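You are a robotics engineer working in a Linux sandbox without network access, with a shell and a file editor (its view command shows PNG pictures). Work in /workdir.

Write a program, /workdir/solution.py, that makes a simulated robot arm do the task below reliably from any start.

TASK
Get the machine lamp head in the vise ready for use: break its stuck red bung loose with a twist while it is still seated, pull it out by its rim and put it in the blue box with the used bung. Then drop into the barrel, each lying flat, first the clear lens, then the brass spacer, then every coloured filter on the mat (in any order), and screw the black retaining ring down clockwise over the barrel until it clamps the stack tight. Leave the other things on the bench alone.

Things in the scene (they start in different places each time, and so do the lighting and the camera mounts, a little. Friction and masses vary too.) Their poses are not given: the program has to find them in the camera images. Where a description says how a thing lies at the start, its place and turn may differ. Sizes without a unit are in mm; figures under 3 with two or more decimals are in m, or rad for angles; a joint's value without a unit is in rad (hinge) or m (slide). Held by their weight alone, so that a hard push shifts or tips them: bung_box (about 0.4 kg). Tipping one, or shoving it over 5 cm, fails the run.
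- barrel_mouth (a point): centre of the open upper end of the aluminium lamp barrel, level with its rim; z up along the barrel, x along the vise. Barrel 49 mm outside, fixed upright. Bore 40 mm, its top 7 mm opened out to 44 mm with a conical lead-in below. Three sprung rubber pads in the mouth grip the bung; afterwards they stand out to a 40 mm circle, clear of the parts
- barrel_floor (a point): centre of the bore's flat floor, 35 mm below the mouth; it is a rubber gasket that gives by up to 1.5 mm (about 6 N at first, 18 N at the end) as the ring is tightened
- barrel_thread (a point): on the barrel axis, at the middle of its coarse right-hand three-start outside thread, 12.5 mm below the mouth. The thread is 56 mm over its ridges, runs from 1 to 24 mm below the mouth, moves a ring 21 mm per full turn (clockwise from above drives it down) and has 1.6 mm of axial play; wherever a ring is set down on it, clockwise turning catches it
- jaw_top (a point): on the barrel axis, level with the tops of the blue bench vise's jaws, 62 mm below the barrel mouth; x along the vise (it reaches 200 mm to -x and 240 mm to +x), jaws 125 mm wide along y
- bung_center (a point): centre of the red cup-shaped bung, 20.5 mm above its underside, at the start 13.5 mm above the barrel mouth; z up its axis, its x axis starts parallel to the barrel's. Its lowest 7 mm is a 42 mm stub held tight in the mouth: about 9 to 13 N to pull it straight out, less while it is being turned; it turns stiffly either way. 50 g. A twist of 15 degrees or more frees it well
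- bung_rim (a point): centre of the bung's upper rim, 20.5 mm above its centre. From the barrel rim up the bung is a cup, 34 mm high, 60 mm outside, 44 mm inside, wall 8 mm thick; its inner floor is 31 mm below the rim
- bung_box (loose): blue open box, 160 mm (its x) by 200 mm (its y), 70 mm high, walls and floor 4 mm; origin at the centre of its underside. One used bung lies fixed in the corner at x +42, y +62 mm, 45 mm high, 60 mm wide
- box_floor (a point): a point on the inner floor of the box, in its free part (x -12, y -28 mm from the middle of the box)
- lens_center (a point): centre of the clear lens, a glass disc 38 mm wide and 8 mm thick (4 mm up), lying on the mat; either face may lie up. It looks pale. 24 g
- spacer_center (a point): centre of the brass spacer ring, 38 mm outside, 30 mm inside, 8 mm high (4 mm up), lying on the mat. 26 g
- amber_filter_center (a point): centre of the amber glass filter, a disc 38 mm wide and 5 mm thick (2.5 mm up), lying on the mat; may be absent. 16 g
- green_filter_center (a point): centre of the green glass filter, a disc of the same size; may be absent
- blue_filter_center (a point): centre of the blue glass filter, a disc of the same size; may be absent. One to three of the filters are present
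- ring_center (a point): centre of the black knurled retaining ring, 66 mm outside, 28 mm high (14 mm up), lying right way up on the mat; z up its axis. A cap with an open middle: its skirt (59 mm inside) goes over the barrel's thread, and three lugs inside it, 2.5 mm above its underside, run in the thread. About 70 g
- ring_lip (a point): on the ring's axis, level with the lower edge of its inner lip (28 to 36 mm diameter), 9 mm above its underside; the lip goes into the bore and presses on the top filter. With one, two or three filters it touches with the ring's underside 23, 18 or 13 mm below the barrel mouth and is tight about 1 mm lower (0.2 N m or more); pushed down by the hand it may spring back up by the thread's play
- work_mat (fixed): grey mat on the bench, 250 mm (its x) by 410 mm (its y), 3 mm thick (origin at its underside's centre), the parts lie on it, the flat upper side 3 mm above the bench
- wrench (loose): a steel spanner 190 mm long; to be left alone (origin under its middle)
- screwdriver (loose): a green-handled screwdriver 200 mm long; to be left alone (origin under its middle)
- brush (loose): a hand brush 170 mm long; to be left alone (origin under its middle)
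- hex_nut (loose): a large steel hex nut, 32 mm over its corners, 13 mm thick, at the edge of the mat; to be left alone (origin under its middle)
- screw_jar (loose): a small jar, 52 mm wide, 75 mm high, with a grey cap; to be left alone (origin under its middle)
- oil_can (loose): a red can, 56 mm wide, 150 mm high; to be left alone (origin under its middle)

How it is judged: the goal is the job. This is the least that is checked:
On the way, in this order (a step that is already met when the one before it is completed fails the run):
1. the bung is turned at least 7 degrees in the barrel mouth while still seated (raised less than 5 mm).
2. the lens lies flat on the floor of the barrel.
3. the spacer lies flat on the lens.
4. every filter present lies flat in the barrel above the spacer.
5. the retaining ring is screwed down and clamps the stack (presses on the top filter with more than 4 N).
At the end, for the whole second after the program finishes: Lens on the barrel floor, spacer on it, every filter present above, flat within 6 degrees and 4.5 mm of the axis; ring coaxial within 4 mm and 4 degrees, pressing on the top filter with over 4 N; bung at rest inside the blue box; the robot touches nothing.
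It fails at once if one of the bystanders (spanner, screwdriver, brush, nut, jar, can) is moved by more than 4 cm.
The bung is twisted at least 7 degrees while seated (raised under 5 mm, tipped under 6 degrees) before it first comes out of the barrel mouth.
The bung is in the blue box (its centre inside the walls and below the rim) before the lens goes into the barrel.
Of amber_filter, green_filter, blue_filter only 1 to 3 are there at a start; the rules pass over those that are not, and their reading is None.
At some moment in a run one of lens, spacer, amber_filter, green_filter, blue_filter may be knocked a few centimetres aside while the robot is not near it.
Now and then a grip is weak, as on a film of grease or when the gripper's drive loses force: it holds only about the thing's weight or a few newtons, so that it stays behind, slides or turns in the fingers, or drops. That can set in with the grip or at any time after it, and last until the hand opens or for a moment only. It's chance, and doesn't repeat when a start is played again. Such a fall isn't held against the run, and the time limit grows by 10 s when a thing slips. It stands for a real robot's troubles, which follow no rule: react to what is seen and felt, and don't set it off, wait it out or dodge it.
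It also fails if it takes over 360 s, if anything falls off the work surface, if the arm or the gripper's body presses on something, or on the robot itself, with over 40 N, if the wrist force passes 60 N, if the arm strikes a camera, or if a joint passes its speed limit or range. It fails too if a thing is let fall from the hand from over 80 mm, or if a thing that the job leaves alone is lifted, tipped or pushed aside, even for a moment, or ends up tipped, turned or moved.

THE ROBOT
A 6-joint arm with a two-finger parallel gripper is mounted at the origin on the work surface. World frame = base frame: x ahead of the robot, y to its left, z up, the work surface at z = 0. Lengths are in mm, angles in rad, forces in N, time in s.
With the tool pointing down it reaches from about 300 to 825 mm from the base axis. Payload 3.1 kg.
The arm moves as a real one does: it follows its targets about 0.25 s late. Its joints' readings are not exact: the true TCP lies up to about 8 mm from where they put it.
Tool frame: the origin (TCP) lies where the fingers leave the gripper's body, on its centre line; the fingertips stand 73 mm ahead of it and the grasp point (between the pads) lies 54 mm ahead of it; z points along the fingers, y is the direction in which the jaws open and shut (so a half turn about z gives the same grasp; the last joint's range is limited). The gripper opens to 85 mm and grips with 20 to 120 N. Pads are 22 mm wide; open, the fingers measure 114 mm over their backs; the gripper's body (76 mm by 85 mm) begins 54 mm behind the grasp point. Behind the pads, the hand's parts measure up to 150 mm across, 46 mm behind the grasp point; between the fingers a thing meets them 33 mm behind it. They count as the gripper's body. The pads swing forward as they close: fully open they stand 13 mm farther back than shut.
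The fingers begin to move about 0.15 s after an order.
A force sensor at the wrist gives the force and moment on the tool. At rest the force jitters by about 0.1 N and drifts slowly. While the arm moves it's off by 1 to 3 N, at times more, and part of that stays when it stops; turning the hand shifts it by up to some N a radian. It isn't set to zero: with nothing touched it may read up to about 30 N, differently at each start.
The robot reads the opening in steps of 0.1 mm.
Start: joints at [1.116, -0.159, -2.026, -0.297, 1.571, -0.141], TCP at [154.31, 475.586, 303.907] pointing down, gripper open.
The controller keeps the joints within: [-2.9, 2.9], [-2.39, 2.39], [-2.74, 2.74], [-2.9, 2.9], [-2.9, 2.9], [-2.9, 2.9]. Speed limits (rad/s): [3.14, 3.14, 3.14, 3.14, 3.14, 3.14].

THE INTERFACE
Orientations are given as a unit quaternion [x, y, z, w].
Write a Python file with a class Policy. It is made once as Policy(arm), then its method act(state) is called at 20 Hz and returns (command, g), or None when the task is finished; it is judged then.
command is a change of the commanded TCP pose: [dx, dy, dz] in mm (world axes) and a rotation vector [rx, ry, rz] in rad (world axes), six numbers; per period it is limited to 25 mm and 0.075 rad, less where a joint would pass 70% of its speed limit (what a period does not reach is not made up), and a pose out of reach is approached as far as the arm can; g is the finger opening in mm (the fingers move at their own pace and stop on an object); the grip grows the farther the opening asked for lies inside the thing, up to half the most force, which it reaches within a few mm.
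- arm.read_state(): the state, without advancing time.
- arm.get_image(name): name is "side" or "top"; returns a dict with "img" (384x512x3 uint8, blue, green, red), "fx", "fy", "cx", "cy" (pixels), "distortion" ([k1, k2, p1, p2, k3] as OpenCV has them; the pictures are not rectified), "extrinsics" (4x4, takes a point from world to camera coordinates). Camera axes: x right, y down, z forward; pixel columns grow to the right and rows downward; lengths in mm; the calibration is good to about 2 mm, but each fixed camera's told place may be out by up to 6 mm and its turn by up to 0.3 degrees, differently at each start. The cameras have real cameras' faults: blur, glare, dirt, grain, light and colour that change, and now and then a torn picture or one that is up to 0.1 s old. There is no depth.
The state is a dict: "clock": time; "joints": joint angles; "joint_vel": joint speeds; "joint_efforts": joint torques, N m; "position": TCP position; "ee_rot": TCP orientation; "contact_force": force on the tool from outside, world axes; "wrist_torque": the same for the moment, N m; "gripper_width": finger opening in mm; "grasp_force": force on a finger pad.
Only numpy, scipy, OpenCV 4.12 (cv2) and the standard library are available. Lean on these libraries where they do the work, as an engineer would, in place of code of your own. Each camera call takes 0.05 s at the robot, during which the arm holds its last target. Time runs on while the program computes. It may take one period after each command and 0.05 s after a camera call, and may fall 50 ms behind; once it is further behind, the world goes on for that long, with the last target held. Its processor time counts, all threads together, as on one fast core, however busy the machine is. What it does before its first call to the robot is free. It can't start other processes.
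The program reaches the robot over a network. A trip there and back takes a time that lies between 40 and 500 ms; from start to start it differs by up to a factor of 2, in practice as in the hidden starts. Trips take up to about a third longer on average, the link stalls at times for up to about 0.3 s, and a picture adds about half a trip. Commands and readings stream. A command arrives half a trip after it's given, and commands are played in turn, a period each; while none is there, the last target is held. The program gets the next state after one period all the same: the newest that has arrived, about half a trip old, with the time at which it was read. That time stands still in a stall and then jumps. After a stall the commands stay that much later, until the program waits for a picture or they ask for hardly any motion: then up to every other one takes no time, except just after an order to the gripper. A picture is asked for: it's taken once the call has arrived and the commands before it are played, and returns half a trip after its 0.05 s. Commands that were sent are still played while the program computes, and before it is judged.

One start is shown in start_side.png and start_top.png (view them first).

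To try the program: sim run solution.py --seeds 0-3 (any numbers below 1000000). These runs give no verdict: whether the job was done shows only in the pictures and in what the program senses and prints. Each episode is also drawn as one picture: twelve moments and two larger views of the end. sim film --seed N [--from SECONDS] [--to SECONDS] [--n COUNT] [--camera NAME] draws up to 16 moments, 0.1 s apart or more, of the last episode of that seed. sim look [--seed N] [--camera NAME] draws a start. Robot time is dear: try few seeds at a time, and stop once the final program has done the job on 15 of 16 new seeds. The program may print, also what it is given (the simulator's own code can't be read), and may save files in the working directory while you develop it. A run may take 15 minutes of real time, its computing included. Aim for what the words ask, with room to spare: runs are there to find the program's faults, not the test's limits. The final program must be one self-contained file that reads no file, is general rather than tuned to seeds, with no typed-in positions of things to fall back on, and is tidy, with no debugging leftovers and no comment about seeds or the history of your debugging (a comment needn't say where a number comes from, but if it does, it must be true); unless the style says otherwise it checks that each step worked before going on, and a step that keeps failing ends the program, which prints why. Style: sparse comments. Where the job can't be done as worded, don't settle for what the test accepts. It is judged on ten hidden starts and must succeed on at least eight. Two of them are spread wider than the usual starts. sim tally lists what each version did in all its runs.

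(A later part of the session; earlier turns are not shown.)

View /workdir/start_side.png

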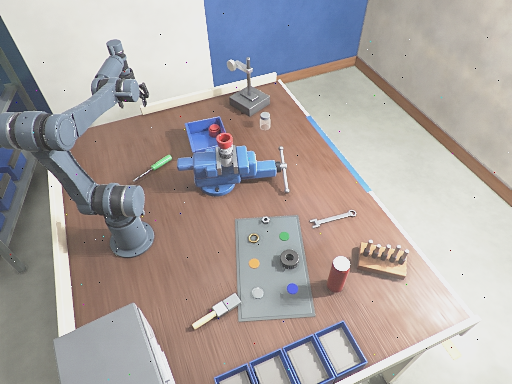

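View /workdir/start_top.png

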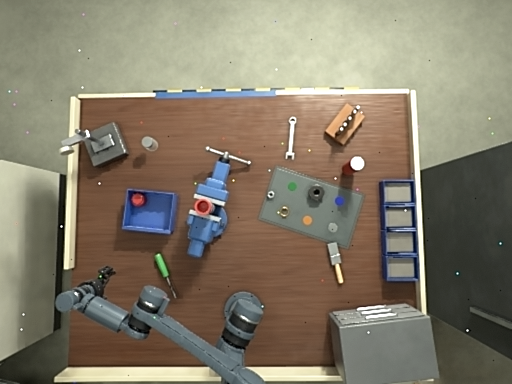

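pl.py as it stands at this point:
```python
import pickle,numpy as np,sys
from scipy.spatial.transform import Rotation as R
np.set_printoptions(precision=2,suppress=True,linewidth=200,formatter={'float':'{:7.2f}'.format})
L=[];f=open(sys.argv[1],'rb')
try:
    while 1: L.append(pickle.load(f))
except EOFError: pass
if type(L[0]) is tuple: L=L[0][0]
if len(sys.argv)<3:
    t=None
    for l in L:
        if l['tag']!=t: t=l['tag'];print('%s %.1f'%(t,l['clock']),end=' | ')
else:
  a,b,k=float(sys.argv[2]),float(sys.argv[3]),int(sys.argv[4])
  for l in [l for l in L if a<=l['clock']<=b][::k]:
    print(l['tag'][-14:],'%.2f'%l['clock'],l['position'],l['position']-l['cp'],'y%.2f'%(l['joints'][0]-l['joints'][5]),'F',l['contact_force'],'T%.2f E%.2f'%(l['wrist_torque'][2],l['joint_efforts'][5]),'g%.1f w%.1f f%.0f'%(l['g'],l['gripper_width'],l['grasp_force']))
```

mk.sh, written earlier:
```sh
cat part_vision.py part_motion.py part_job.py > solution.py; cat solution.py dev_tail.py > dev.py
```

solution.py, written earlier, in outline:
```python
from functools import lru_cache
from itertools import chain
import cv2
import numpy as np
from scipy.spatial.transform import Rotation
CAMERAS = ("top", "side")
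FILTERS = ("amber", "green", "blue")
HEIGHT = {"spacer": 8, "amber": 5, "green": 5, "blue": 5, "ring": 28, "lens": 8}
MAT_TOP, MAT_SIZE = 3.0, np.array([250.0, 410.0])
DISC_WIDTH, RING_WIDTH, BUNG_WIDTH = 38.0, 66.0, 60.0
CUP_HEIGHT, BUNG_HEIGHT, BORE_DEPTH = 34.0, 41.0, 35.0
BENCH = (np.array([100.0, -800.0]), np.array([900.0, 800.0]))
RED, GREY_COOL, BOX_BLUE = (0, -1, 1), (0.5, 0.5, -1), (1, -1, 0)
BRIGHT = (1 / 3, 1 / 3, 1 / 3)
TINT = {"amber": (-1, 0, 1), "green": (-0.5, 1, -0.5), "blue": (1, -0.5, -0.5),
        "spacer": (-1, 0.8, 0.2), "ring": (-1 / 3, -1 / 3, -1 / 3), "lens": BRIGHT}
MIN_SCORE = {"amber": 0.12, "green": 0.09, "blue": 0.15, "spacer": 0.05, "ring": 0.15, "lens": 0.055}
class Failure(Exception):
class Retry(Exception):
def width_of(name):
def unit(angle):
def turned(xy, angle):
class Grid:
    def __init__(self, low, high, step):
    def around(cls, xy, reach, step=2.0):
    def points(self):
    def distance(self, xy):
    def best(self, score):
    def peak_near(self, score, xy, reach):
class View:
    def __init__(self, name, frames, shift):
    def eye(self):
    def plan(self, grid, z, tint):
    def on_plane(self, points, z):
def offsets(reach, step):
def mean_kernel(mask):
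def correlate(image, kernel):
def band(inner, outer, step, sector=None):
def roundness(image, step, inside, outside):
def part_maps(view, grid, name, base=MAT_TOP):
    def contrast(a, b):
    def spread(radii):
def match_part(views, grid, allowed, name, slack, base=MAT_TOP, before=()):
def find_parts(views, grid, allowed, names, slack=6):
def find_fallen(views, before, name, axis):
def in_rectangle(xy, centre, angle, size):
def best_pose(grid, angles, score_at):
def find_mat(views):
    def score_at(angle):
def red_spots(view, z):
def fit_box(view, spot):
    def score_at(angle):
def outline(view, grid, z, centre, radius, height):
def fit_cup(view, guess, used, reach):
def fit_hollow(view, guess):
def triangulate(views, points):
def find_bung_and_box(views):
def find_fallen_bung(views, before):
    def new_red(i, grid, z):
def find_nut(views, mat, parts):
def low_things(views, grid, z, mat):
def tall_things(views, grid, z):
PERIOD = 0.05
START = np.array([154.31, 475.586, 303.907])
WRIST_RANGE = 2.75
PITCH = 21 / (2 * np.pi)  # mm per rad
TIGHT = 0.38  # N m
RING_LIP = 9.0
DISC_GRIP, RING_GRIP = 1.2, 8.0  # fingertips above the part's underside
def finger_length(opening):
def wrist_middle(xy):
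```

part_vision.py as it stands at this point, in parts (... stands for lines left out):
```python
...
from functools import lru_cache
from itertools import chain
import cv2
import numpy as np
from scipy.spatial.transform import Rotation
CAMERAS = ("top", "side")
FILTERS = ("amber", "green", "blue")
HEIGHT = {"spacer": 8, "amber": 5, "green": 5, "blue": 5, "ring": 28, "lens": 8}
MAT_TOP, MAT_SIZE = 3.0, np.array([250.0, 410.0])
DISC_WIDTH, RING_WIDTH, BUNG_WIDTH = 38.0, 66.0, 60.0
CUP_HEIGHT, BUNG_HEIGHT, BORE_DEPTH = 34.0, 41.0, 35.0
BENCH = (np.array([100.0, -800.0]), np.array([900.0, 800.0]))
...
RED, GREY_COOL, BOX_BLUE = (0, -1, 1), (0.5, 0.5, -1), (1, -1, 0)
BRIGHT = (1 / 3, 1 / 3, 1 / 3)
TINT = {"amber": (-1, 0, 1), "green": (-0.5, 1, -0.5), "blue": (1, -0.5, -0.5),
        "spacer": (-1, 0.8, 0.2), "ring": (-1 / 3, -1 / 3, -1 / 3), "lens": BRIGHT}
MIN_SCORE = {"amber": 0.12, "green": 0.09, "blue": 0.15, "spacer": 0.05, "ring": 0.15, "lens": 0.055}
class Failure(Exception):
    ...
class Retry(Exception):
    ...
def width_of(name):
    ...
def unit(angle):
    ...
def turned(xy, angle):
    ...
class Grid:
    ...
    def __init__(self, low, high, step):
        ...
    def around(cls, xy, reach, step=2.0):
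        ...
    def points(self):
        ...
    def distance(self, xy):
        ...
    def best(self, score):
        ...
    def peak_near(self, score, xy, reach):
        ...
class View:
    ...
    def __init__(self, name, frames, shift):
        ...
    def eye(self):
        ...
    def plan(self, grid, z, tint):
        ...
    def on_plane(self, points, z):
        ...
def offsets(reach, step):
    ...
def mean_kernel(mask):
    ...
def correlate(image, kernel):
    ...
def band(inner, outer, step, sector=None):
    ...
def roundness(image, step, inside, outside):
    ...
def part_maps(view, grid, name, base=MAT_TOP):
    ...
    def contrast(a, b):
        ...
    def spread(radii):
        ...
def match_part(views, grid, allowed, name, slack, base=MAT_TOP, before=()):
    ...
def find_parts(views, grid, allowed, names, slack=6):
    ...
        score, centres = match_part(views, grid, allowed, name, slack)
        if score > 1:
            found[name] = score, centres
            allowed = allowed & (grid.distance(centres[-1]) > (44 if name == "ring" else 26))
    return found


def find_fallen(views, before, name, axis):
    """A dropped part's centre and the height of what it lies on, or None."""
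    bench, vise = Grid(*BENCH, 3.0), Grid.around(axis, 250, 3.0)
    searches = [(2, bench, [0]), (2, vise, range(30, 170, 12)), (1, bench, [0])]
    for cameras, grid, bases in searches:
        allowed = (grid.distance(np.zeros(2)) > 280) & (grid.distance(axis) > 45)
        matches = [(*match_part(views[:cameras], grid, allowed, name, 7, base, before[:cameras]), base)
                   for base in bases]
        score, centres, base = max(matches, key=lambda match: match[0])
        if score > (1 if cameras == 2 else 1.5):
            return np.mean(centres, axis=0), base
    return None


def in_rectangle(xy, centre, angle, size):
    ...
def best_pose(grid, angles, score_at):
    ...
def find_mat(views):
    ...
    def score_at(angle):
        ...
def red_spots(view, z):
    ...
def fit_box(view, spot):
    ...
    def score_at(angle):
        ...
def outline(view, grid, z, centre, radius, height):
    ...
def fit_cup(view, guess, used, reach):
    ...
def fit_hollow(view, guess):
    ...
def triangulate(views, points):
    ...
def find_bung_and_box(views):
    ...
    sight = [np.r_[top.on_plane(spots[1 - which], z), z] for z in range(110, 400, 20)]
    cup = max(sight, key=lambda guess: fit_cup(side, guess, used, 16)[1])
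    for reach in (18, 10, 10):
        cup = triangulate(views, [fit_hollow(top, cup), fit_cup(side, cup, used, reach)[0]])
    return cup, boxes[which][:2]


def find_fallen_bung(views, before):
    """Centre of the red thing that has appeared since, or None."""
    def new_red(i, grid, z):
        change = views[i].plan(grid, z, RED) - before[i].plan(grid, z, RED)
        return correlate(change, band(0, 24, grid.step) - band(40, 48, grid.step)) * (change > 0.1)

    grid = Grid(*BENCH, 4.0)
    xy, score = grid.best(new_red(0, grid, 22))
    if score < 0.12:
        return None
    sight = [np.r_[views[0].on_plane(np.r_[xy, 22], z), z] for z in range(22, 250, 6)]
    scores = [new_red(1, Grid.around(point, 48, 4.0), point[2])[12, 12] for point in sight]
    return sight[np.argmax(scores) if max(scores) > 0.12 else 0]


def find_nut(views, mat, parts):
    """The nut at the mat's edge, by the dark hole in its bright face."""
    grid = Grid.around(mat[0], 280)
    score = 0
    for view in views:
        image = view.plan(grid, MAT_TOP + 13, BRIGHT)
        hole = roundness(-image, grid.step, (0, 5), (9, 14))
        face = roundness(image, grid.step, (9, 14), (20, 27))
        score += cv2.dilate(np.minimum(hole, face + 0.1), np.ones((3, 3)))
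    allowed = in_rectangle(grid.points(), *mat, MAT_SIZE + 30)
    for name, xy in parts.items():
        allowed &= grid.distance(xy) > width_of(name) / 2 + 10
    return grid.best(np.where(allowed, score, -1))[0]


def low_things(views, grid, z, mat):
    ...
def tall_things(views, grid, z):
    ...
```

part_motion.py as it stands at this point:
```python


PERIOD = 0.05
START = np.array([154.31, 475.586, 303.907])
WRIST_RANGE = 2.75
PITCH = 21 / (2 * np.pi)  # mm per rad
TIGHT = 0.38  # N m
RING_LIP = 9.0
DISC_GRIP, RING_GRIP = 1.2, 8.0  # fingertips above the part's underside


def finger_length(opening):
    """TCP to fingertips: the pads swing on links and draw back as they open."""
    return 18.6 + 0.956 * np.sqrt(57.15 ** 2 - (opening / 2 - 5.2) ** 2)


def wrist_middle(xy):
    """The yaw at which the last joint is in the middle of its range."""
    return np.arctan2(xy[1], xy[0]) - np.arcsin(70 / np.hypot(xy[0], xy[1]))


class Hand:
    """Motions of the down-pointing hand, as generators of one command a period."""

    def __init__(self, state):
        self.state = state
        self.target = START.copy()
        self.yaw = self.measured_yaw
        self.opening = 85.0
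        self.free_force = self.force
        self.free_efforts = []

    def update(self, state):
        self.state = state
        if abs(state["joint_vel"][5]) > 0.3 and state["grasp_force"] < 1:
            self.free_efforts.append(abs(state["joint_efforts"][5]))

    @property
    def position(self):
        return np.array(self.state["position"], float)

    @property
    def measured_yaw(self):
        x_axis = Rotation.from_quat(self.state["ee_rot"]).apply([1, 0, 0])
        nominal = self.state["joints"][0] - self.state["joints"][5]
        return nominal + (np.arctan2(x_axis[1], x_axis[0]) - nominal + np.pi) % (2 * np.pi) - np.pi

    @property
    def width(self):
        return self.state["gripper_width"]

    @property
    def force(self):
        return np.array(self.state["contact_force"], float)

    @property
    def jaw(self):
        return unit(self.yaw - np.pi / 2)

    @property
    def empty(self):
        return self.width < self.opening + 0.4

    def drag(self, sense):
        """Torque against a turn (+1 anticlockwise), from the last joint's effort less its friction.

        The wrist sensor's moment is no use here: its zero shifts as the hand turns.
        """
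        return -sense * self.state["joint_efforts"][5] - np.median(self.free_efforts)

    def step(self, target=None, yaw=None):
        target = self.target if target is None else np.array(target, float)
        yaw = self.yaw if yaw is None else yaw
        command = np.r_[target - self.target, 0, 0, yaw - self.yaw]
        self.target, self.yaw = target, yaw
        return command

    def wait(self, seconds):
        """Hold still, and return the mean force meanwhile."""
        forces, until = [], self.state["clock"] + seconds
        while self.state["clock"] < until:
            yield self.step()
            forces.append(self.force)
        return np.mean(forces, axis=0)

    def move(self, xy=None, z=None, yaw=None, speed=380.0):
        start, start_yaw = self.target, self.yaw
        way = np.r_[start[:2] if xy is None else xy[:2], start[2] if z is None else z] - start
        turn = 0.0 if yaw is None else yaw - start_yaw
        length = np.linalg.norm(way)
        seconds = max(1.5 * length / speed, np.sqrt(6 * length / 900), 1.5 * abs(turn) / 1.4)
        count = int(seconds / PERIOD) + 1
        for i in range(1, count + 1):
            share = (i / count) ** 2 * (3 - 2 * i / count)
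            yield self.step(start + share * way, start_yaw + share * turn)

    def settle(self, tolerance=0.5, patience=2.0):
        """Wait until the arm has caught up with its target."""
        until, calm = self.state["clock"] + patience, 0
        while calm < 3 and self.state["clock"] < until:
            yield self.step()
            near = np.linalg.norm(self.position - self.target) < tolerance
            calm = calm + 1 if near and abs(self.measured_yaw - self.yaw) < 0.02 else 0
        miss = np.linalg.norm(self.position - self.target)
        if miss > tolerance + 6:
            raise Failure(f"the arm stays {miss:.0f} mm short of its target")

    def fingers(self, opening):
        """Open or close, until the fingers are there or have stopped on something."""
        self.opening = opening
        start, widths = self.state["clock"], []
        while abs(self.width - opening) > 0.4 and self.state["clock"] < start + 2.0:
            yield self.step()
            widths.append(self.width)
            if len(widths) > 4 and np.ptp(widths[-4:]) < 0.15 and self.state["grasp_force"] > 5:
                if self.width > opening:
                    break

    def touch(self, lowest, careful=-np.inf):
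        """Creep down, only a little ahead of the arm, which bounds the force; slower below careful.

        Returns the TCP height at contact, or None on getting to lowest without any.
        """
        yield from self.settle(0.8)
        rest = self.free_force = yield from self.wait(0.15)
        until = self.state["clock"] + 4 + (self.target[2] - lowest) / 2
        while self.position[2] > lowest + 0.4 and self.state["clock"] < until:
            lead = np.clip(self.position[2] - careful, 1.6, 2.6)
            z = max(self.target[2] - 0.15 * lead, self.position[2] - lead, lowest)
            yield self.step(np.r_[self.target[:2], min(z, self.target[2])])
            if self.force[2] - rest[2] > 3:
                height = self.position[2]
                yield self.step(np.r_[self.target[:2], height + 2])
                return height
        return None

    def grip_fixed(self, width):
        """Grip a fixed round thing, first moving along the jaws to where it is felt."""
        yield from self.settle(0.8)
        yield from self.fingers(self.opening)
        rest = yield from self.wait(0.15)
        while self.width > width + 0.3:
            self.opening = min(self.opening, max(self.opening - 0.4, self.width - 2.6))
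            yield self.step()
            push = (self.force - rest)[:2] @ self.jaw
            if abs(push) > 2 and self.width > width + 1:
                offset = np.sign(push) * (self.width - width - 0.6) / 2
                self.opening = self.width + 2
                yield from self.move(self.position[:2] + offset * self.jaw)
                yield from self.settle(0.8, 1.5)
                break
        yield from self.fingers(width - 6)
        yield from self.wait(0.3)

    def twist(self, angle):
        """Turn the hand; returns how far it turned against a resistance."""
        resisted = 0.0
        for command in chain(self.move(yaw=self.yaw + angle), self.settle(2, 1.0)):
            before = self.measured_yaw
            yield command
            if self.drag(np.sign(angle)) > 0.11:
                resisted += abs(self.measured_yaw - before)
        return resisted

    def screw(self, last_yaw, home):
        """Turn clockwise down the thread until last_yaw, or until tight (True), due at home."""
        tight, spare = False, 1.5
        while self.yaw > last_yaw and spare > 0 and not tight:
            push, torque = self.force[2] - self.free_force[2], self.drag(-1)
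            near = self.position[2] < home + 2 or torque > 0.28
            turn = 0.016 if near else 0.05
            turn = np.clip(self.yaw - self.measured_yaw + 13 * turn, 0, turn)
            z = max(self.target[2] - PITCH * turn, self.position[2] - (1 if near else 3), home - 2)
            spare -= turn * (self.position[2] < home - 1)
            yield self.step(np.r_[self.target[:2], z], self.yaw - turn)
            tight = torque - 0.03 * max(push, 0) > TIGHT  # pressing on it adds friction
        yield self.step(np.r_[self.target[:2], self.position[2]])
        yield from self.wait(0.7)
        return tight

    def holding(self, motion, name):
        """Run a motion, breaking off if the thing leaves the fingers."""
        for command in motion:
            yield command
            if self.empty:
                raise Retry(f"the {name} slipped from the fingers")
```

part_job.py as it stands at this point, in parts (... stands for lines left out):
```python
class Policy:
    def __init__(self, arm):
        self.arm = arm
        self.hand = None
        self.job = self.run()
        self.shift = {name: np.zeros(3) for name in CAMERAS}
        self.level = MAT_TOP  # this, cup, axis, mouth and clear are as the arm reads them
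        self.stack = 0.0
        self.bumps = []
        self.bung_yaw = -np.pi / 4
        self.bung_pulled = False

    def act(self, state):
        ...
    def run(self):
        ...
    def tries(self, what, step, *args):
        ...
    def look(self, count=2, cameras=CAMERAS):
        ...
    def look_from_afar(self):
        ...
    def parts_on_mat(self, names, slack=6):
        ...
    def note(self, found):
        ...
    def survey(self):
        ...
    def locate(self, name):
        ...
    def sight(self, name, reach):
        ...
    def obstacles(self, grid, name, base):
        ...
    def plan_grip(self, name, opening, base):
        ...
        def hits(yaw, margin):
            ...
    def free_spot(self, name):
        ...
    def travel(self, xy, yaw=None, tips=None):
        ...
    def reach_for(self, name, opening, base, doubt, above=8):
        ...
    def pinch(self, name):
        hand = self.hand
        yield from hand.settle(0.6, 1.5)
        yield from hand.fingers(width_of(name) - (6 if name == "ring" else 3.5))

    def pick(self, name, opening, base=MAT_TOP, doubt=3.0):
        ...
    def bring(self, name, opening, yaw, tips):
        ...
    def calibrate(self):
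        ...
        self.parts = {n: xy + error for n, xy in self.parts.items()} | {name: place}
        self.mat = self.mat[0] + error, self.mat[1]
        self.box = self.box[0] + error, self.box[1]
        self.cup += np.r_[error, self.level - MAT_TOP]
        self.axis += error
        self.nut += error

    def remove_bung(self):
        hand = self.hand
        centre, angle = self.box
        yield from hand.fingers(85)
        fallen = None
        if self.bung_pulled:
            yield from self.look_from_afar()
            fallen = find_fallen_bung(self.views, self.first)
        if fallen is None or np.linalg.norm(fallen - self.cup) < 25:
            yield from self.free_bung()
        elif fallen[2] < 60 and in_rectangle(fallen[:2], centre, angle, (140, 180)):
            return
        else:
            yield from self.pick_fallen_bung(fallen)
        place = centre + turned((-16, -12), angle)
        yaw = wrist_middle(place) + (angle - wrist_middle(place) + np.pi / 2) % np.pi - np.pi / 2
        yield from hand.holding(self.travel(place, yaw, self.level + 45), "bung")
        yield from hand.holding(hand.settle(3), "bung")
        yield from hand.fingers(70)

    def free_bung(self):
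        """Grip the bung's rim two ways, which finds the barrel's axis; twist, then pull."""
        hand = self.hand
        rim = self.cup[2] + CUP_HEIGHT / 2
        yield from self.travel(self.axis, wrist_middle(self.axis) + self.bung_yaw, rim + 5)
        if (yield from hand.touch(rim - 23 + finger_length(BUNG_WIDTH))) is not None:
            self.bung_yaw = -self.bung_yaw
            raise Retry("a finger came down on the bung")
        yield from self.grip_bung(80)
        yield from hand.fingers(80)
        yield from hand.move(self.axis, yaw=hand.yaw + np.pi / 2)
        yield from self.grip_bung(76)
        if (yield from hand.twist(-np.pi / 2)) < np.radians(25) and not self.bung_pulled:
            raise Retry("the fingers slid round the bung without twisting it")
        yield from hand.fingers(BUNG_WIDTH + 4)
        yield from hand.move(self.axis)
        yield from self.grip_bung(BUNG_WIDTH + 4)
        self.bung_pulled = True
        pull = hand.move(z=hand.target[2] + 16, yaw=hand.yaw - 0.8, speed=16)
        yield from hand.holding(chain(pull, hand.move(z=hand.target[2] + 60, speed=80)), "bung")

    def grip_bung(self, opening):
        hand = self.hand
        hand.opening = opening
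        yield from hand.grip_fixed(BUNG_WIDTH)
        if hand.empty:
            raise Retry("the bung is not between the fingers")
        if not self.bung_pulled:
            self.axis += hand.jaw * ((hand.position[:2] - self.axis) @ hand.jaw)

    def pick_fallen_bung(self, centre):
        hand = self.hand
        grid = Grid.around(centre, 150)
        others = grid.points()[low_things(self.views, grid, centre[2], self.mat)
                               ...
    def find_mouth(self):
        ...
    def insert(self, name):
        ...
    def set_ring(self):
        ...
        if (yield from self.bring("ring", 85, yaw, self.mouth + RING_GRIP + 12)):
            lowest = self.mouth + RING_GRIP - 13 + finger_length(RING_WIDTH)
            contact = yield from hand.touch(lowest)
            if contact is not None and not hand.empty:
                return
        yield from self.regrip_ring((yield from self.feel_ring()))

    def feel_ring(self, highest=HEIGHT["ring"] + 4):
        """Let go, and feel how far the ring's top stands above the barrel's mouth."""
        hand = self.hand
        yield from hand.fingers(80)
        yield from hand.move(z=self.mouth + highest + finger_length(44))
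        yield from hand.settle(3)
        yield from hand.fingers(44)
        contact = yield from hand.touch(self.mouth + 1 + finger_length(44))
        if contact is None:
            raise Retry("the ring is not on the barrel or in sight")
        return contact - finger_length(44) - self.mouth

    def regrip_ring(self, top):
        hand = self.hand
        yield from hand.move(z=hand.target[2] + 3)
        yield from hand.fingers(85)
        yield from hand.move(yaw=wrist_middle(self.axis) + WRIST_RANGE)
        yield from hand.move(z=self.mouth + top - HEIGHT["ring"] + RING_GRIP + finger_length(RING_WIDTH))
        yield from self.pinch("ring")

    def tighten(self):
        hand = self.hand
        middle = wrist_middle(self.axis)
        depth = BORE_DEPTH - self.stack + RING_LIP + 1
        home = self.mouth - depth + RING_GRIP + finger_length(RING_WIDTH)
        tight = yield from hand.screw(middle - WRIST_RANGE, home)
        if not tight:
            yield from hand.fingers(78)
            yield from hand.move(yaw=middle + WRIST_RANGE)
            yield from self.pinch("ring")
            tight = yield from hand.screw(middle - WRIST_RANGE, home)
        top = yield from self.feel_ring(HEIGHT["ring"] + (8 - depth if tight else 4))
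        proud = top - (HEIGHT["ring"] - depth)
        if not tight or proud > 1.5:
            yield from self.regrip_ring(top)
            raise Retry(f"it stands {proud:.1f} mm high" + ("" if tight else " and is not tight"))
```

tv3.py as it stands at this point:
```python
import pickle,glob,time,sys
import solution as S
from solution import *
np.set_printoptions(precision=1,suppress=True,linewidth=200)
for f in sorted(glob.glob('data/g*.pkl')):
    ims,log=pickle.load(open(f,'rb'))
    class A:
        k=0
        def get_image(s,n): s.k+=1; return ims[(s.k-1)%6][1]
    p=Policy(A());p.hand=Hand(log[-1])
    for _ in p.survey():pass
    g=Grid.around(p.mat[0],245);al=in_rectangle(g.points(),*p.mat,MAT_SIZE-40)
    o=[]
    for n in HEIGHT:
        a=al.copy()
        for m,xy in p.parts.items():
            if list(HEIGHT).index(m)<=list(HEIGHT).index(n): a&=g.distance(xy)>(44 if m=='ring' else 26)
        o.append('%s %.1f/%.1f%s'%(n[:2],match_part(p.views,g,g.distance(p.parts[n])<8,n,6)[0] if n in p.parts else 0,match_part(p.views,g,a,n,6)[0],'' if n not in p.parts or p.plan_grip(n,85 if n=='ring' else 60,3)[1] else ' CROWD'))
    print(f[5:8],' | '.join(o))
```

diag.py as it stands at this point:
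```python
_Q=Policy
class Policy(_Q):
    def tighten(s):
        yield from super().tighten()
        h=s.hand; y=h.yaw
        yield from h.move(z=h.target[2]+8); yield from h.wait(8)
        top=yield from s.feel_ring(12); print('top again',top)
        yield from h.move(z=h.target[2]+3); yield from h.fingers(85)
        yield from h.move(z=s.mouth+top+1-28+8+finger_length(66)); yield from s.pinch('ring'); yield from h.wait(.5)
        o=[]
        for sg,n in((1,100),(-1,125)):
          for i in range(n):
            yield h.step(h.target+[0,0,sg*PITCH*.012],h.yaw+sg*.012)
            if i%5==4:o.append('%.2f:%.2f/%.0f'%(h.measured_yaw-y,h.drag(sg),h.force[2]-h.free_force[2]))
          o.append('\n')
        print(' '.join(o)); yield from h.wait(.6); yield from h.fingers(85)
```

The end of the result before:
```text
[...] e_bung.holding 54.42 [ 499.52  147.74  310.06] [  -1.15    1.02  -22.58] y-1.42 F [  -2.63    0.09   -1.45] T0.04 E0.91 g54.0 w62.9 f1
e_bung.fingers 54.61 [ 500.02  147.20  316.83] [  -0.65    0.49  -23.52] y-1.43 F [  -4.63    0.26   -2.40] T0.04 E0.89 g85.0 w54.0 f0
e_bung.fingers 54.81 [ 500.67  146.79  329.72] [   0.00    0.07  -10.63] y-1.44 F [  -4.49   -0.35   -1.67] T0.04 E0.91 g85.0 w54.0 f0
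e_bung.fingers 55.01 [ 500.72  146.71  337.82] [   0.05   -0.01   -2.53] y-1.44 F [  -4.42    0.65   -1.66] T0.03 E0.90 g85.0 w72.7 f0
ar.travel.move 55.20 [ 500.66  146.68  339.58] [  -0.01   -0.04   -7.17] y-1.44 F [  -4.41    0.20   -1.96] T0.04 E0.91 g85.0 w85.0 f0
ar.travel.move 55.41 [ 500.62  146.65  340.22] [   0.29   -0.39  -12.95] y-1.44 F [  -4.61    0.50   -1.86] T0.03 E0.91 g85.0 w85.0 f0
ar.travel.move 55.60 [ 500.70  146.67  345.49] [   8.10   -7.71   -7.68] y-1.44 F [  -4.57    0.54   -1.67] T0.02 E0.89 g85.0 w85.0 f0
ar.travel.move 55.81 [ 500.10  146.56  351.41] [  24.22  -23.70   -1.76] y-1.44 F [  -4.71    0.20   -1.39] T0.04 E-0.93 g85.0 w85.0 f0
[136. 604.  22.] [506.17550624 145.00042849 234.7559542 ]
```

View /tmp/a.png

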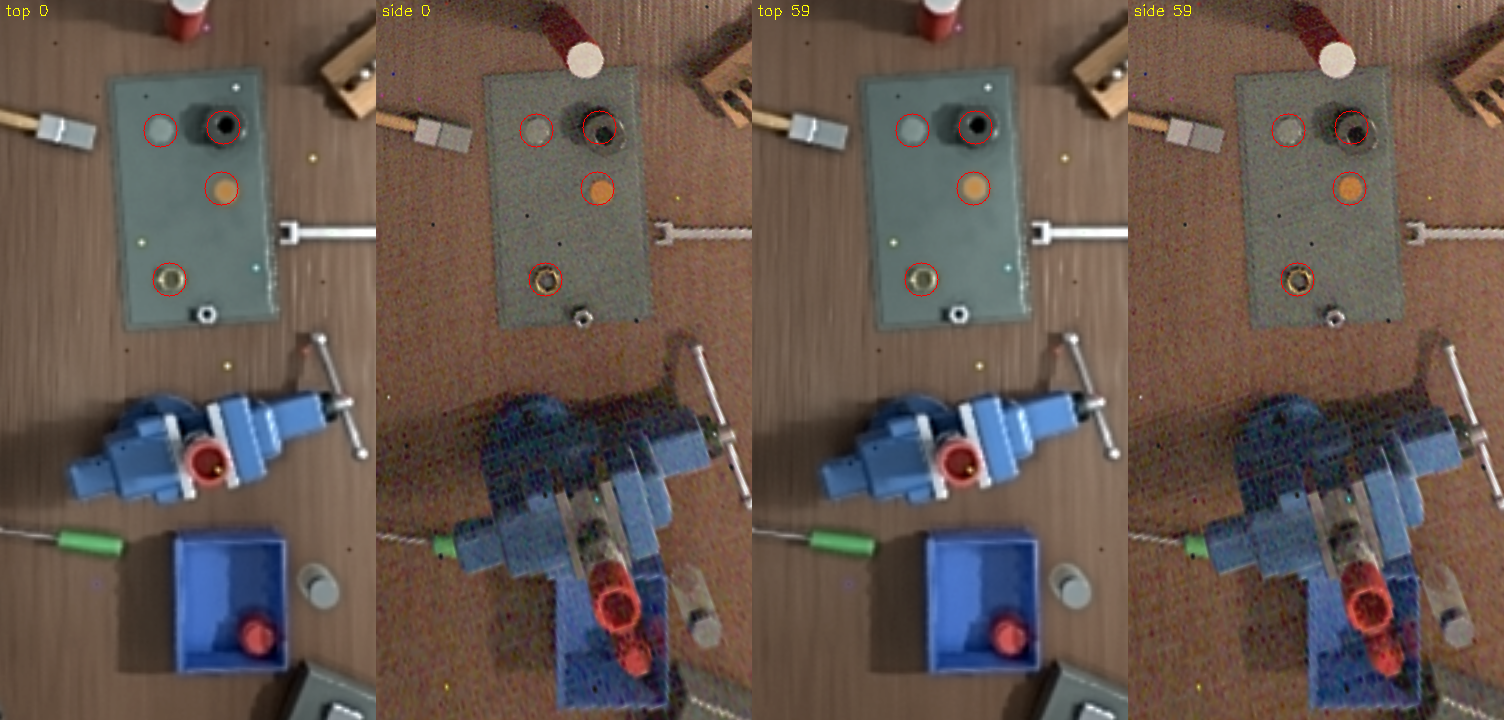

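```bash
cd /workdir; python3 - <<'E'
s=open('part_vision.py').read()
a=s.index('def find_fallen_bung');b=s.index('def find_nut')
s=s[:a]+'''def cup_redness(view, cup):
    grid = Grid.around(cup, 20)
    return np.median(view.plan(grid, cup[2], RED)) - np.median(view.plan(Grid(*BENCH, 20.0), 0, RED))


def find_fallen_bung(views, before):
    """Centre of the red thing that has appeared since, or None."""
    def new_red(i, grid, z):
        now = views[i].plan(grid, z, RED)
        wood = np.percentile(views[i].plan(Grid(*BENCH, 20.0), 0, RED), 75)
        change = np.minimum(now - before[i].plan(grid, z, RED), 2 * (now - wood))
        return correlate(np.maximum(change, 0), band(0, 28, grid.step) - band(40, 48, grid.step))

    grid = Grid(*BENCH, 4.0)
    xy, score = grid.best(np.where(reachable(grid), new_red(0, grid, 22), -1))
    if score < 0.08:
        return None
    sight = [np.r_[views[0].on_plane(np.r_[xy, 22], z), z] for z in range(22, 250, 6)]
    scores = [new_red(1, Grid.around(point, 48, 4.0), point[2])[12, 12] for point in sight]
    return sight[np.argmax(scores) if max(scores) > 0.12 else 0]


'''+s[b:]
s=s.replace('''def find_fallen(''','''def reachable(grid):
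    radius = grid.distance(np.zeros(2))
    return (radius > 280) & (radius < 830) & (grid.points()[..., 0] > 220)


def find_fallen(''').replace("allowed = (grid.distance(np.zeros(2)) > 280) &","allowed = reachable(grid) &")
open('part_vision.py','w').write(s)

s=open('part_motion.py').read()
s=s.replace("return self.width < self.opening + 0.4",'return self.width < self.opening + 0.4 and self.state["grasp_force"] < 5')
s=s.replace('''    def touch(''','''    def grip(self, width, squeeze):
        """Close on a thing that is still supported; if the grip feels weak, take it anew."""
        for last in (False, False, True):
            yield from self.fingers(width - squeeze)
            if last or self.empty or self.state["grasp_force"] > 15:
                return
            yield from self.fingers(width + 6)

    def touch(''')
s=s.replace('''        yield from self.fingers(width - 6)
        yield from self.wait(0.3)''','''        yield from self.grip(width, 6)
        yield from self.wait(0.3)''')
s=s.replace('''            if len(widths) > 4 and np.ptp(widths[-4:]) < 0.15 and self.state["grasp_force"] > 5:
                if self.width > opening:
                    break
''','''            stopped = len(widths) > 4 and np.ptp(widths[-4:]) < 0.15
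            if stopped and self.width > opening and self.state["clock"] > start + 0.6:
                if self.state["grasp_force"] > 0.8:
                    break
''')
open('part_motion.py','w').write(s)

s=open('part_job.py').read()
s=s.replace('''        yield from hand.fingers(width_of(name) - (6 if name == "ring" else 3.5))''','''        yield from hand.grip(width_of(name), 6 if name == "ring" else 3.5)''')
a=s.index('    def remove_bung');b=s.index('    def grip_bung')
s=s[:a]+'''    def remove_bung(self):
        hand = self.hand
        centre, angle = self.box
        yield from hand.fingers(85)
        if not self.bung_twisted or (yield from self.bung_seated()):
            yield from self.free_bung()
        else:
            yield from self.look_from_afar()
            fallen = find_fallen_bung(self.views, self.first)
            if fallen is None:
                raise Retry("the bung is not to be seen")
            if fallen[2] < 70 and in_rectangle(fallen[:2], centre, angle, (140, 180)):
                return
            yield from self.pick_fallen_bung(fallen)
        place = centre + turned((-16, -12), angle)
        yaw = wrist_middle(place) + (angle - wrist_middle(place) + np.pi / 2) % np.pi - np.pi / 2
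        yield from hand.holding(self.travel(place, yaw, self.level + 45), "bung")
        yield from hand.holding(hand.settle(3), "bung")
        yield from hand.fingers(70)

    def bung_seated(self):
        yield from self.travel(self.axis, tips=self.clear + 20)
        yield from self.hand.settle(5)
        side, = self.look(3, ["side"])
        return cup_redness(side, self.cup) > 0.5 * cup_redness(self.first[1], self.cup)

    def free_bung(self):
        """Grip the bung's rim two ways, which finds the barrel's axis; twist, then pull."""
        hand = self.hand
        rim = self.cup[2] + CUP_HEIGHT / 2
        yield from self.travel(self.axis, wrist_middle(self.axis) + self.bung_yaw, rim + 5)
        if (yield from hand.touch(rim - 23 + finger_length(BUNG_WIDTH))) is not None:
            self.bung_yaw = -self.bung_yaw
            raise Retry("a finger came down on the bung")
        if not self.bung_twisted:
            yield from self.grip_bung(80)
            yield from hand.fingers(80)
            yield from hand.move(self.axis, yaw=hand.yaw + np.pi / 2)
            yield from self.grip_bung(76)
            if (yield from hand.twist(-np.pi / 2)) < np.radians(25):
                raise Retry("the fingers slid round the bung without twisting it")
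            yield from hand.fingers(BUNG_WIDTH + 4)
            yield from hand.move(self.axis)
        yield from self.grip_bung(min(hand.opening, 72))
        self.bung_twisted = True
        pull = hand.move(z=hand.target[2] + 16, yaw=hand.yaw - 0.8, speed=16)
        yield from hand.holding(chain(pull, hand.move(z=hand.target[2] + 60, speed=80)), "bung")

'''+s[b:]
s=s.replace("bung_pulled","bung_twisted")
open('part_job.py','w').write(s)
E
sh mk.sh; python3 - <<'E'
import pickle,glob
from solution import *
L,I,info=pickle.load(open('data/r2663083.pkl','rb'))
V=lambda a,b:[View(c,[i[2] for i in I if i[1]==c and a<=i[0]<=b],info['shift'][c]) for c in CAMERAS]
print(find_fallen_bung(V(55,62),V(0,1)),cup_redness(V(55,62)[1],info['cup']),cup_redness(V(0,1)[1],info['cup']))
L,I,info=pickle.load(open('data/r2258801.pkl','rb'))
print(find_fallen_bung(V(64,68),V(0,1)),cup_redness(V(64,68)[1],info['cup']),cup_redness(V(0,1)[1],info['cup']),info['box'])
for f in sorted(glob.glob('data/g*.pkl')):
    ims,log=pickle.load(open(f,'rb'))
    W=[View(c,[i for n,i in ims if n==c],np.zeros(3)) for c in CAMERAS]
    print('%.2f'%cup_redness(W[1],find_bung_and_box(W)[0]),end=' ')
E
cat dev.py diag.py > dev2.py; sim run dev2.py --seeds 4
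```

```text
None 0.6648985 0.7070488
[533.02531905 406.11700221  52.        ] -0.19086343 0.6831825 (array([543.13703527, 420.62907483]), np.float64(0.0))
0.75 0.61 0.71 0.69 0.69 0.57 0.55 0.60 0.42 0.50 0.46 0.57 0.69 0.62 0.16 0.53 seed 4: stopped at 204.06 s: the force at the wrist passed 60 N (204.06 s, 3.38 s of it while the program computed)
  peaks (forces smoothed over 0.04 s; joint_speed as a share of its limit): {'wrist_N': 62.54, 'joint_speed': 0.45}
  printed:
    log 26866e0
    top again 1.6172989220052045
seed 4 drawn, picture: /workdir/pics/film_30_4.png
1 run
```

```bash
cd /workdir; python3 pl.py data/s26866e0.pkl | tail -c 1100; echo;  python3 pl.py data/s26866e0.pkl 174 187 6; python3 pl.py data/s26866e0.pkl 198.5 205 4
```

```text
lding.settle 161.2 | set_ring.touch.touch.settle 162.1 | set_ring.touch.touch.wait 162.2 | set_ring.touch.touch 162.4 | tighten.tighten.screw 165.9 | tighten.tighten.screw.wait 171.6 | tighten.tighten.fingers 172.3 | tighten.tighten.move 172.8 | tighten.tighten.pinch.settle 178.7 | tighten.tighten.pinch.grip.fingers 180.2 | tighten.tighten.screw 180.9 | tighten.tighten.screw.wait 182.2 | tighten.tighten.feel_ring.fingers 182.9 | tighten.tighten.feel_ring.move 183.3 | tighten.tighten.feel_ring.settle 183.8 | tighten.tighten.feel_ring.fingers 184.2 | tighten.tighten.feel_ring.touch.touch.settle 184.9 | tighten.tighten.feel_ring.touch.touch.wait 185.0 | tighten.tighten.feel_ring.touch.touch 185.2 | tighten.move 188.2 | tighten.wait 188.5 | tighten.feel_ring.fingers 196.5 | tighten.feel_ring.move 197.1 | tighten.feel_ring.settle 197.1 | tighten.feel_ring.fingers 197.2 | tighten.feel_ring.touch.touch.settle 197.9 | tighten.feel_ring.touch.touch.wait 198.0 | tighten.feel_ring.touch.touch 198.2 | tighten.move 201.2 | tighten.fingers 201.4 | tighten.move 203.4 | tighten.pinch.settle 203.8 | 
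n.tighten.move 174.00 [ 500.66  146.91  263.14] [  -0.12   -0.02   -0.58] y-2.34 F [  -4.55   -0.05   -1.49] T0.04 E-0.96 g78.0 w78.0 f0
n.tighten.move 174.31 [ 500.65  146.91  263.11] [  -0.13   -0.02   -0.61] y-2.10 F [  -4.53    0.67   -1.93] T0.05 E-0.96 g78.0 w78.0 f0
n.tighten.move 174.61 [ 500.66  146.91  263.14] [  -0.12   -0.01   -0.58] y-1.82 F [  -3.38    1.07   -1.68] T0.04 E-0.98 g78.0 w78.0 f0
n.tighten.move 174.91 [ 500.66  146.90  263.12] [  -0.13   -0.02   -0.61] y-1.49 F [  -4.73    0.84   -1.25] T0.04 E-1.01 g78.0 w78.0 f0
n.tighten.move 175.22 [ 500.66  146.91  263.13] [  -0.12   -0.02   -0.59] y-1.11 F [  -3.11   -0.20   -1.73] T0.02 E-0.99 g78.0 w78.0 f0
n.tighten.move 175.51 [ 500.66  146.91  263.14] [  -0.13   -0.02   -0.58] y-0.73 F [  -5.84    1.09   -0.80] T0.01 E-1.02 g78.0 w78.0 f0
n.tighten.move 175.81 [ 500.66  146.91  263.14] [  -0.12   -0.01   -0.59] y-0.33 F [  -4.97   -0.20   -1.38] T-0.02 E-1.01 g78.0 w78.0 f0
n.tighten.move 176.11 [ 500.66  146.90  263.13] [  -0.12   -0.02   -0.60] y0.09 F [  -5.41   -0.76   -2.85] T-0.05 E-1.01 g78.0 w78.0 f0
n.tighten.move 176.42 [ 500.66  146.91  263.14] [  -0.12   -0.02   -0.59] y0.52 F [  -4.31   -0.11   -2.00] T-0.05 E-1.03 g78.0 w78.0 f0
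n.tighten.move 176.71 [ 500.66  146.91  263.13] [  -0.12   -0.02   -0.59] y0.92 F [  -4.91   -0.02   -1.00] T-0.05 E-1.00 g78.0 w78.0 f0
n.tighten.move 177.02 [ 500.66  146.90  263.14] [  -0.12   -0.02   -0.59] y1.32 F [  -5.24    0.05   -3.10] T-0.06 E-1.01 g78.0 w78.0 f0
n.tighten.move 177.31 [ 500.66  146.91  263.14] [  -0.12   -0.02   -0.59] y1.68 F [  -6.69   -0.50   -3.01] T-0.04 E-0.98 g78.0 w78.0 f0
n.tighten.move 177.61 [ 500.66  146.91  263.13] [  -0.12   -0.02   -0.59] y2.02 F [  -5.36   -0.77   -1.48] T-0.04 E-0.97 g78.0 w78.0 f0
n.tighten.move 177.91 [ 500.66  146.91  263.14] [  -0.12   -0.02   -0.59] y2.31 F [  -4.97    0.03   -2.82] T-0.01 E-0.96 g78.0 w78.0 f0
n.tighten.move 178.21 [ 500.66  146.91  263.13] [  -0.12   -0.02   -0.59] y2.55 F [  -4.68   -1.14   -2.35] T-0.01 E-0.97 g78.0 w78.0 f0
n.tighten.move 178.51 [ 500.66  146.91  263.14] [  -0.12   -0.01   -0.58] y2.73 F [  -4.73   -0.71   -2.24] T0.01 E-0.96 g78.0 w78.0 f0
n.pinch.settle 178.81 [ 500.66  146.91  263.13] [  -0.12   -0.02   -0.59] y2.85 F [  -3.91   -0.73   -1.45] T0.01 E-0.90 g78.0 w78.0 f0
n.pinch.settle 179.11 [ 500.66  146.91  263.14] [  -0.12   -0.02   -0.59] y2.89 F [  -4.74   -0.33   -1.32] T0.00 E-0.90 g78.0 w78.0 f0
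n.pinch.settle 179.41 [ 500.66  146.91  263.13] [  -0.12   -0.01   -0.60] y2.90 F [  -4.53   -0.57   -1.56] T0.02 E-0.90 g78.0 w78.0 f0
n.pinch.settle 179.71 [ 500.66  146.91  263.14] [  -0.12   -0.02   -0.59] y2.90 F [  -4.49   -0.69   -1.64] T0.00 E-0.90 g78.0 w78.0 f0
n.pinch.settle 180.01 [ 500.66  146.91  263.13] [  -0.12   -0.02   -0.59] y2.90 F [  -4.53   -0.66   -1.65] T0.01 E-0.90 g78.0 w78.0 f0
h.grip.fingers 180.31 [ 500.66  146.91  263.14] [  -0.12   -0.02   -0.59] y2.90 F [  -4.38   -0.71   -1.72] T0.03 E-0.89 g60.0 w78.0 f0
h.grip.fingers 180.60 [ 500.95  146.77  264.10] [   0.16   -0.15    0.38] y2.90 F [  -4.23   -2.25   -0.94] T0.00 E-0.91 g60.0 w67.7 f1
.tighten.screw 180.91 [ 501.11  146.78  264.76] [   0.33   -0.15    1.37] y2.90 F [  -4.05   -0.55    0.57] T0.01 E-0.90 g60.0 w65.2 f66
.tighten.screw 181.21 [ 501.10  146.76  264.74] [   0.31   -0.17    2.35] y2.87 F [  -4.70   -0.49    0.25] T0.01 E0.97 g60.0 w65.2 f66
.tighten.screw 181.52 [ 501.14  146.49  264.75] [   0.36   -0.43    3.00] y2.64 F [  -4.68   -1.78    0.62] T-0.00 E0.99 g60.0 w65.2 f66
.tighten.screw 181.81 [ 501.09  146.38  264.55] [   0.31   -0.55    3.00] y2.35 F [  -4.84   -0.70   -2.12] T0.06 E1.02 g60.0 w65.2 f66
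.tighten.screw 182.10 [ 500.83  146.46  263.96] [   0.05   -0.46    0.00] y2.06 F [  -4.96   -0.80   -5.38] T0.37 E1.43 g60.0 w65.2 f67
ten.screw.wait 182.42 [ 500.72  146.54  263.58] [  -0.07   -0.38   -0.37] y1.81 F [  -0.91   -1.32  -10.81] T0.44 E1.47 g60.0 w65.1 f71
ten.screw.wait 182.71 [ 500.69  146.40  263.41] [  -0.09   -0.52   -0.55] y1.76 F [  -3.48   -1.11  -10.47] T0.05 E1.00 g60.0 w65.1 f71
l_ring.fingers 183.01 [ 500.72  146.33  263.40] [  -0.07   -0.60   -0.56] y1.75 F [  -3.42   -0.62  -10.34] T-0.05 E0.88 g80.0 w65.1 f71
feel_ring.move 183.31 [ 501.24  146.60  265.17] [   0.45   -0.33    0.22] y1.75 F [  -5.29   -0.06   -2.91] T-0.04 E1.00 g80.0 w79.8 f0
feel_ring.move 183.61 [ 501.32  147.03  265.80] [   0.54    0.11  -23.46] y1.75 F [  -4.80   -0.70   -1.02] T-0.04 E0.85 g80.0 w80.0 f0
el_ring.settle 183.91 [ 500.99  146.99  278.28] [   0.21    0.07  -14.64] y1.75 F [  -5.34   -0.28   -1.55] T-0.04 E0.71 g80.0 w80.0 f0
el_ring.settle 184.21 [ 500.84  146.97  291.03] [   0.06    0.04   -1.89] y1.75 F [  -5.02   -0.95   -1.67] T-0.05 E0.56 g80.0 w80.0 f0
l_ring.fingers 184.51 [ 500.74  146.95  292.58] [  -0.04    0.02   -0.33] y1.75 F [  -5.19   -0.63   -1.88] T-0.05 E0.41 g44.0 w80.0 f0
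l_ring.fingers 184.81 [ 500.75  146.94  292.83] [  -0.03    0.02   -0.08] y1.75 F [  -5.14   -0.54   -1.86] T-0.05 E0.26 g44.0 w46.5 f0
uch.touch.wait 185.12 [ 500.76  146.95  292.91] [  -0.02    0.03   -0.01] y1.75 F [  -5.13   -0.73   -1.75] T-0.05 E0.11 g44.0 w44.0 f0
ng.touch.touch 185.40 [ 500.77  146.95  292.91] [  -0.02    0.02    2.33] y1.75 F [  -5.24   -0.71   -1.72] T-0.04 E-0.02 g44.0 w44.0 f0
ng.touch.touch 185.71 [ 500.76  146.95  292.90] [  -0.02    0.02    2.61] y1.75 F [  -5.22   -0.56   -1.85] T-0.05 E-0.20 g44.0 w44.0 f0
ng.touch.touch 186.00 [ 501.70  147.08  294.13] [   0.91    0.16    3.84] y1.75 F [  -4.93   -0.66   -1.26] T-0.05 E-0.31 g44.0 w44.0 f0
ng.touch.touch 186.31 [ 500.76  147.28  291.55] [  -0.03    0.35    1.81] y1.75 F [  -5.03   -0.38   -1.31] T-0.06 E-0.47 g44.0 w44.0 f0
ng.touch.touch 186.61 [ 500.74  147.27  290.40] [  -0.05    0.35    2.60] y1.75 F [  -5.08   -0.59   -1.65] T-0.05 E-0.59 g44.0 w44.0 f0
ng.touch.touch 186.91 [ 500.68  147.25  288.58] [  -0.10    0.33    2.55] y1.75 F [  -5.24   -0.56   -1.74] T-0.05 E-0.75 g44.0 w44.0 f0
ng.touch.touch 198.51 [ 500.77  146.97  293.21] [  -0.01    0.04    2.61] y1.75 F [  -5.07   -0.56   -1.79] T-0.05 E0.38 g44.0 w44.0 f0
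ng.touch.touch 198.71 [ 500.77  146.96  293.21] [  -0.01    0.04    2.61] y1.75 F [  -5.19   -0.57   -1.96] T-0.04 E0.28 g44.0 w44.0 f0
ng.touch.touch 198.91 [ 501.36  147.05  293.96] [   0.58    0.13    3.36] y1.75 F [  -5.32   -0.59   -1.99] T-0.04 E0.18 g44.0 w44.0 f0
ng.touch.touch 199.11 [ 501.11  147.00  293.27] [   0.33    0.08    2.67] y1.75 F [  -5.81   -1.30   -1.51] T-0.04 E0.07 g44.0 w44.0 f0
ng.touch.touch 199.31 [ 500.82  146.97  291.67] [   0.03    0.04    2.27] y1.75 F [  -5.49   -0.71   -1.51] T-0.05 E-0.05 g44.0 w44.0 f0
ng.touch.touch 199.50 [ 500.78  146.97  290.81] [  -0.00    0.05    2.60] y1.75 F [  -5.02   -0.60   -1.59] T-0.04 E-0.13 g44.0 w44.0 f0
ng.touch.touch 199.72 [ 500.79  146.96  289.65] [   0.00    0.04    2.60] y1.75 F [  -5.55   -0.60   -1.17] T-0.05 E-0.26 g44.0 w44.0 f0
ng.touch.touch 199.91 [ 500.76  146.97  288.55] [  -0.02    0.04    2.60] y1.75 F [  -5.28   -0.26   -1.48] T-0.05 E-0.37 g44.0 w44.0 f0
ng.touch.touch 200.11 [ 500.75  146.97  287.40] [  -0.03    0.04    2.60] y1.75 F [  -5.16   -0.52   -1.31] T-0.05 E-0.48 g44.0 w44.0 f0
ng.touch.touch 200.31 [ 500.75  146.96  286.27] [  -0.03    0.04    2.60] y1.75 F [  -5.12   -0.76   -1.67] T-0.05 E-0.60 g44.0 w44.0 f0
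ng.touch.touch 200.51 [ 500.75  146.97  285.14] [  -0.03    0.04    2.60] y1.75 F [  -5.10   -0.68   -1.56] T-0.05 E-0.69 g44.0 w44.0 f0
ng.touch.touch 200.71 [ 500.75  146.96  283.99] [  -0.03    0.04    2.07] y1.75 F [  -5.18   -0.71   -1.76] T-0.05 E-0.78 g44.0 w44.0 f0
ng.touch.touch 200.92 [ 500.81  146.98  283.05] [   0.02    0.06    1.13] y1.75 F [  -6.29   -0.68   -0.27] T-0.04 E-0.87 g44.0 w44.0 f1
ng.touch.touch 201.10 [ 500.86  147.00  282.62] [   0.08    0.07    0.71] y1.75 F [  -6.96   -0.82    1.23] T-0.05 E-1.00 g44.0 w44.0 f1
tighten.move 201.31 [ 500.86  146.99  282.36] [   0.08    0.07   -5.18] y1.75 F [  -7.07   -0.77    1.97] T-0.05 E-1.13 g44.0 w44.0 f2
ighten.fingers 201.51 [ 500.85  146.98  282.29] [   0.07    0.06   -5.25] y1.75 F [  -7.08   -1.11    2.04] T-0.05 E-0.90 g85.0 w44.0 f2
ighten.fingers 201.71 [ 500.38  146.83  281.51] [  -0.40   -0.10   -6.03] y1.75 F [   8.77    2.18   -7.89] T-0.02 E-0.76 g85.0 w47.1 f36
ighten.fingers 201.91 [ 499.82  146.58  281.04] [  -0.96   -0.34   -6.49] y1.75 F [   2.35    0.95   -5.49] T0.06 E-0.78 g85.0 w48.7 f56
ighten.fingers 202.11 [ 499.82  146.54  281.05] [  -0.97   -0.38   -6.48] y1.75 F [   3.23    1.14   -6.33] T0.06 E-0.77 g85.0 w48.7 f56
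ighten.fingers 202.30 [ 499.82  146.53  281.06] [  -0.97   -0.39   -6.48] y1.75 F [   3.30    1.24   -6.36] T0.08 E-0.79 g85.0 w48.7 f56
ighten.fingers 202.51 [ 499.82  146.53  281.06] [  -0.97   -0.39   -6.48] y1.75 F [   3.22    1.16   -6.42] T0.07 E-0.77 g85.0 w48.7 f56
ighten.fingers 202.71 [ 499.82  146.53  281.07] [  -0.96   -0.39   -6.47] y1.75 F [   3.39    1.22   -6.59] T0.07 E-0.78 g85.0 w48.7 f56
ighten.fingers 202.91 [ 499.81  146.53  281.05] [  -0.97   -0.39   -6.48] y1.75 F [   3.34    1.16   -6.46] T0.06 E-0.77 g85.0 w48.7 f56
ighten.fingers 203.10 [ 499.82  146.53  281.07] [  -0.96   -0.39   -6.47] y1.75 F [   3.41    1.25   -6.46] T0.06 E-0.79 g85.0 w48.7 f56
ighten.fingers 203.31 [ 499.82  146.53  281.06] [  -0.97   -0.39   -6.47] y1.75 F [   3.29    1.20   -6.49] T0.06 E-0.80 g85.0 w48.7 f56
tighten.move 203.51 [ 499.82  146.53  281.06] [  -0.97   -0.39    5.40] y1.75 F [   3.36    1.16   -6.43] T0.06 E-0.78 g85.0 w48.7 f56
tighten.move 203.71 [ 499.82  146.54  281.06] [  -0.97   -0.39   21.04] y1.75 F [   3.38    1.17   -6.57] T0.06 E-0.79 g85.0 w48.7 f56
n.pinch.settle 203.91 [ 500.84  147.82  280.68] [   0.05    0.90   21.64] y1.76 F [ -18.38   -5.07   18.79] T-0.01 E-0.69 g85.0 w48.8 f62
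```

```bash
cd /workdir; python3 - <<'E'
s=open('part_motion.py').read()
s=s.replace('''                if self.state["grasp_force"] > 0.8:
                    break
''','''                if self.state["grasp_force"] > 0.8:
                    break
        if self.width < opening - 3:
            raise Failure("something keeps the fingers from opening")
''')
s=s.replace("0.03 * max(push, 0) > TIGHT  # pressing on it adds friction","0.02 * abs(push) > TIGHT  # the hand's own push adds friction")
s=s.replace("def screw(self, last_yaw, home):","def screw(self, last_yaw, home, slow=False):").replace("near = self.position[2] < home + 2 or","near = slow or self.position[2] < home + 2 or")
s=s.replace("(1 if near else 3)","(1.5 if near else 3)")
open('part_motion.py','w').write(s)
s=open('part_job.py').read()
a=s.index('    def feel_ring');b=s.index('    def tighten')
s=s[:a]+'''    def feel_ring(self, highest=HEIGHT["ring"] + 4):
        """Let go, and feel how far the top of the ring's wall stands above the barrel's mouth."""
        hand = self.hand
        opening = RING_WIDTH - 7
        mouth = self.mouth + finger_length(opening)
        yield from hand.fingers(80)
        yield from hand.move(z=mouth + highest)
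        yield from hand.settle(1.5)
        yield from hand.fingers(opening)
        contact = yield from hand.touch(mouth)
        if contact is None:
            raise Retry("the ring is not on the barrel or in sight")
        return contact - mouth

    def regrip_ring(self, top):
        hand = self.hand
        yield from hand.move(z=hand.target[2] + 6)
        yield from hand.settle(2)
        yield from hand.fingers(85)
        yield from hand.move(yaw=wrist_middle(self.axis) + WRIST_RANGE)
        underside = self.mouth + top - HEIGHT["ring"]
        yield from hand.move(z=underside + RING_GRIP + finger_length(RING_WIDTH))
        yield from self.pinch("ring")

'''+s[b:]
s=s.replace('''            yield from self.pinch("ring")
            tight = yield from hand.screw(middle - WRIST_RANGE, home)''','''            yield from self.pinch("ring")
            tight = yield from hand.screw(middle - WRIST_RANGE, home, slow=True)''')
open('part_job.py','w').write(s)
s=open('diag.py').read()
s=s.replace("yield from h.move(z=h.target[2]+3); yield","yield from h.move(z=h.target[2]+6); yield from h.settle(2); yield").replace("top+1-28","top-28")
open('diag.py','w').write(s)
E
sh mk.sh;cat dev.py diag.py > dev2.py; sim run dev2.py --seeds 4
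```

```text
seed 4: ran (225.52 s, 3.63 s of it while the program computed)
  peaks (forces smoothed over 0.04 s; joint_speed as a share of its limit): {'wrist_N': 25.03, 'joint_speed': 0.45}
  printed:
    log 27126ad
    top again 3.2099917160581413
    -0.00:-1.19/7 0.02:0.29/7 0.07:0.14/8 0.13:0.18/9 0.19:0.13/9 0.25:0.07/10 0.31:0.03/10 0.37:0.01/11 0.43:0.02/11 0.49:0.03/12 0.55:0.02/11 0.61:0.01/12 0.67:0.01/11 0.73:-0.01/11 0.79:-0.01/12 0.85:-0.03/12 0.91:-0.02/12 0.97:-0.00/12 1.03:-0.01/12 1.09:-0.00/11 
     1.15:-1.90/11 1.16:-0.01/11 1.11:-0.01/11 1.05:0.02/10 0.99:-0.01/10 0.93:-0.03/10 0.87:-0.02/11 0.81:-0.02/11 0.75:-0.01/10 0.69:-0.03/11 0.63:-0.02/11 0.57:-0.04/11 0.51:-0.03/11 0.45:0.00/10 0.39:0.03/9 0.34:0.05/8 0.28:0.09/5 0.22:0.15/5 0.16:0.28/5 0.10:0.43/3 0.04:0.40/6 -0.02:0.66/7 -0.03:0.67/7 -0.11:0.74/6 -0.15:1.08/8 
    
    Done: the stack is in the barrel and the ring is tight.
    log r27126ad axis-cup [-5.3  1.7] mouth 210.1 vis-mouth 7.7 level 1.6 shift [6.6 5.3] [4.8 5.7]
    16s:13.6 33s:- 68s:10.3 79s:8.0 95s:3.3 105s:7.9 120s:- 130s:8.1 144s:3.2 155s:- 170s:8.0 193s:3.3 206s:3.2
seed 4 drawn, picture: /workdir/pics/film_31_4.png
1 run
```

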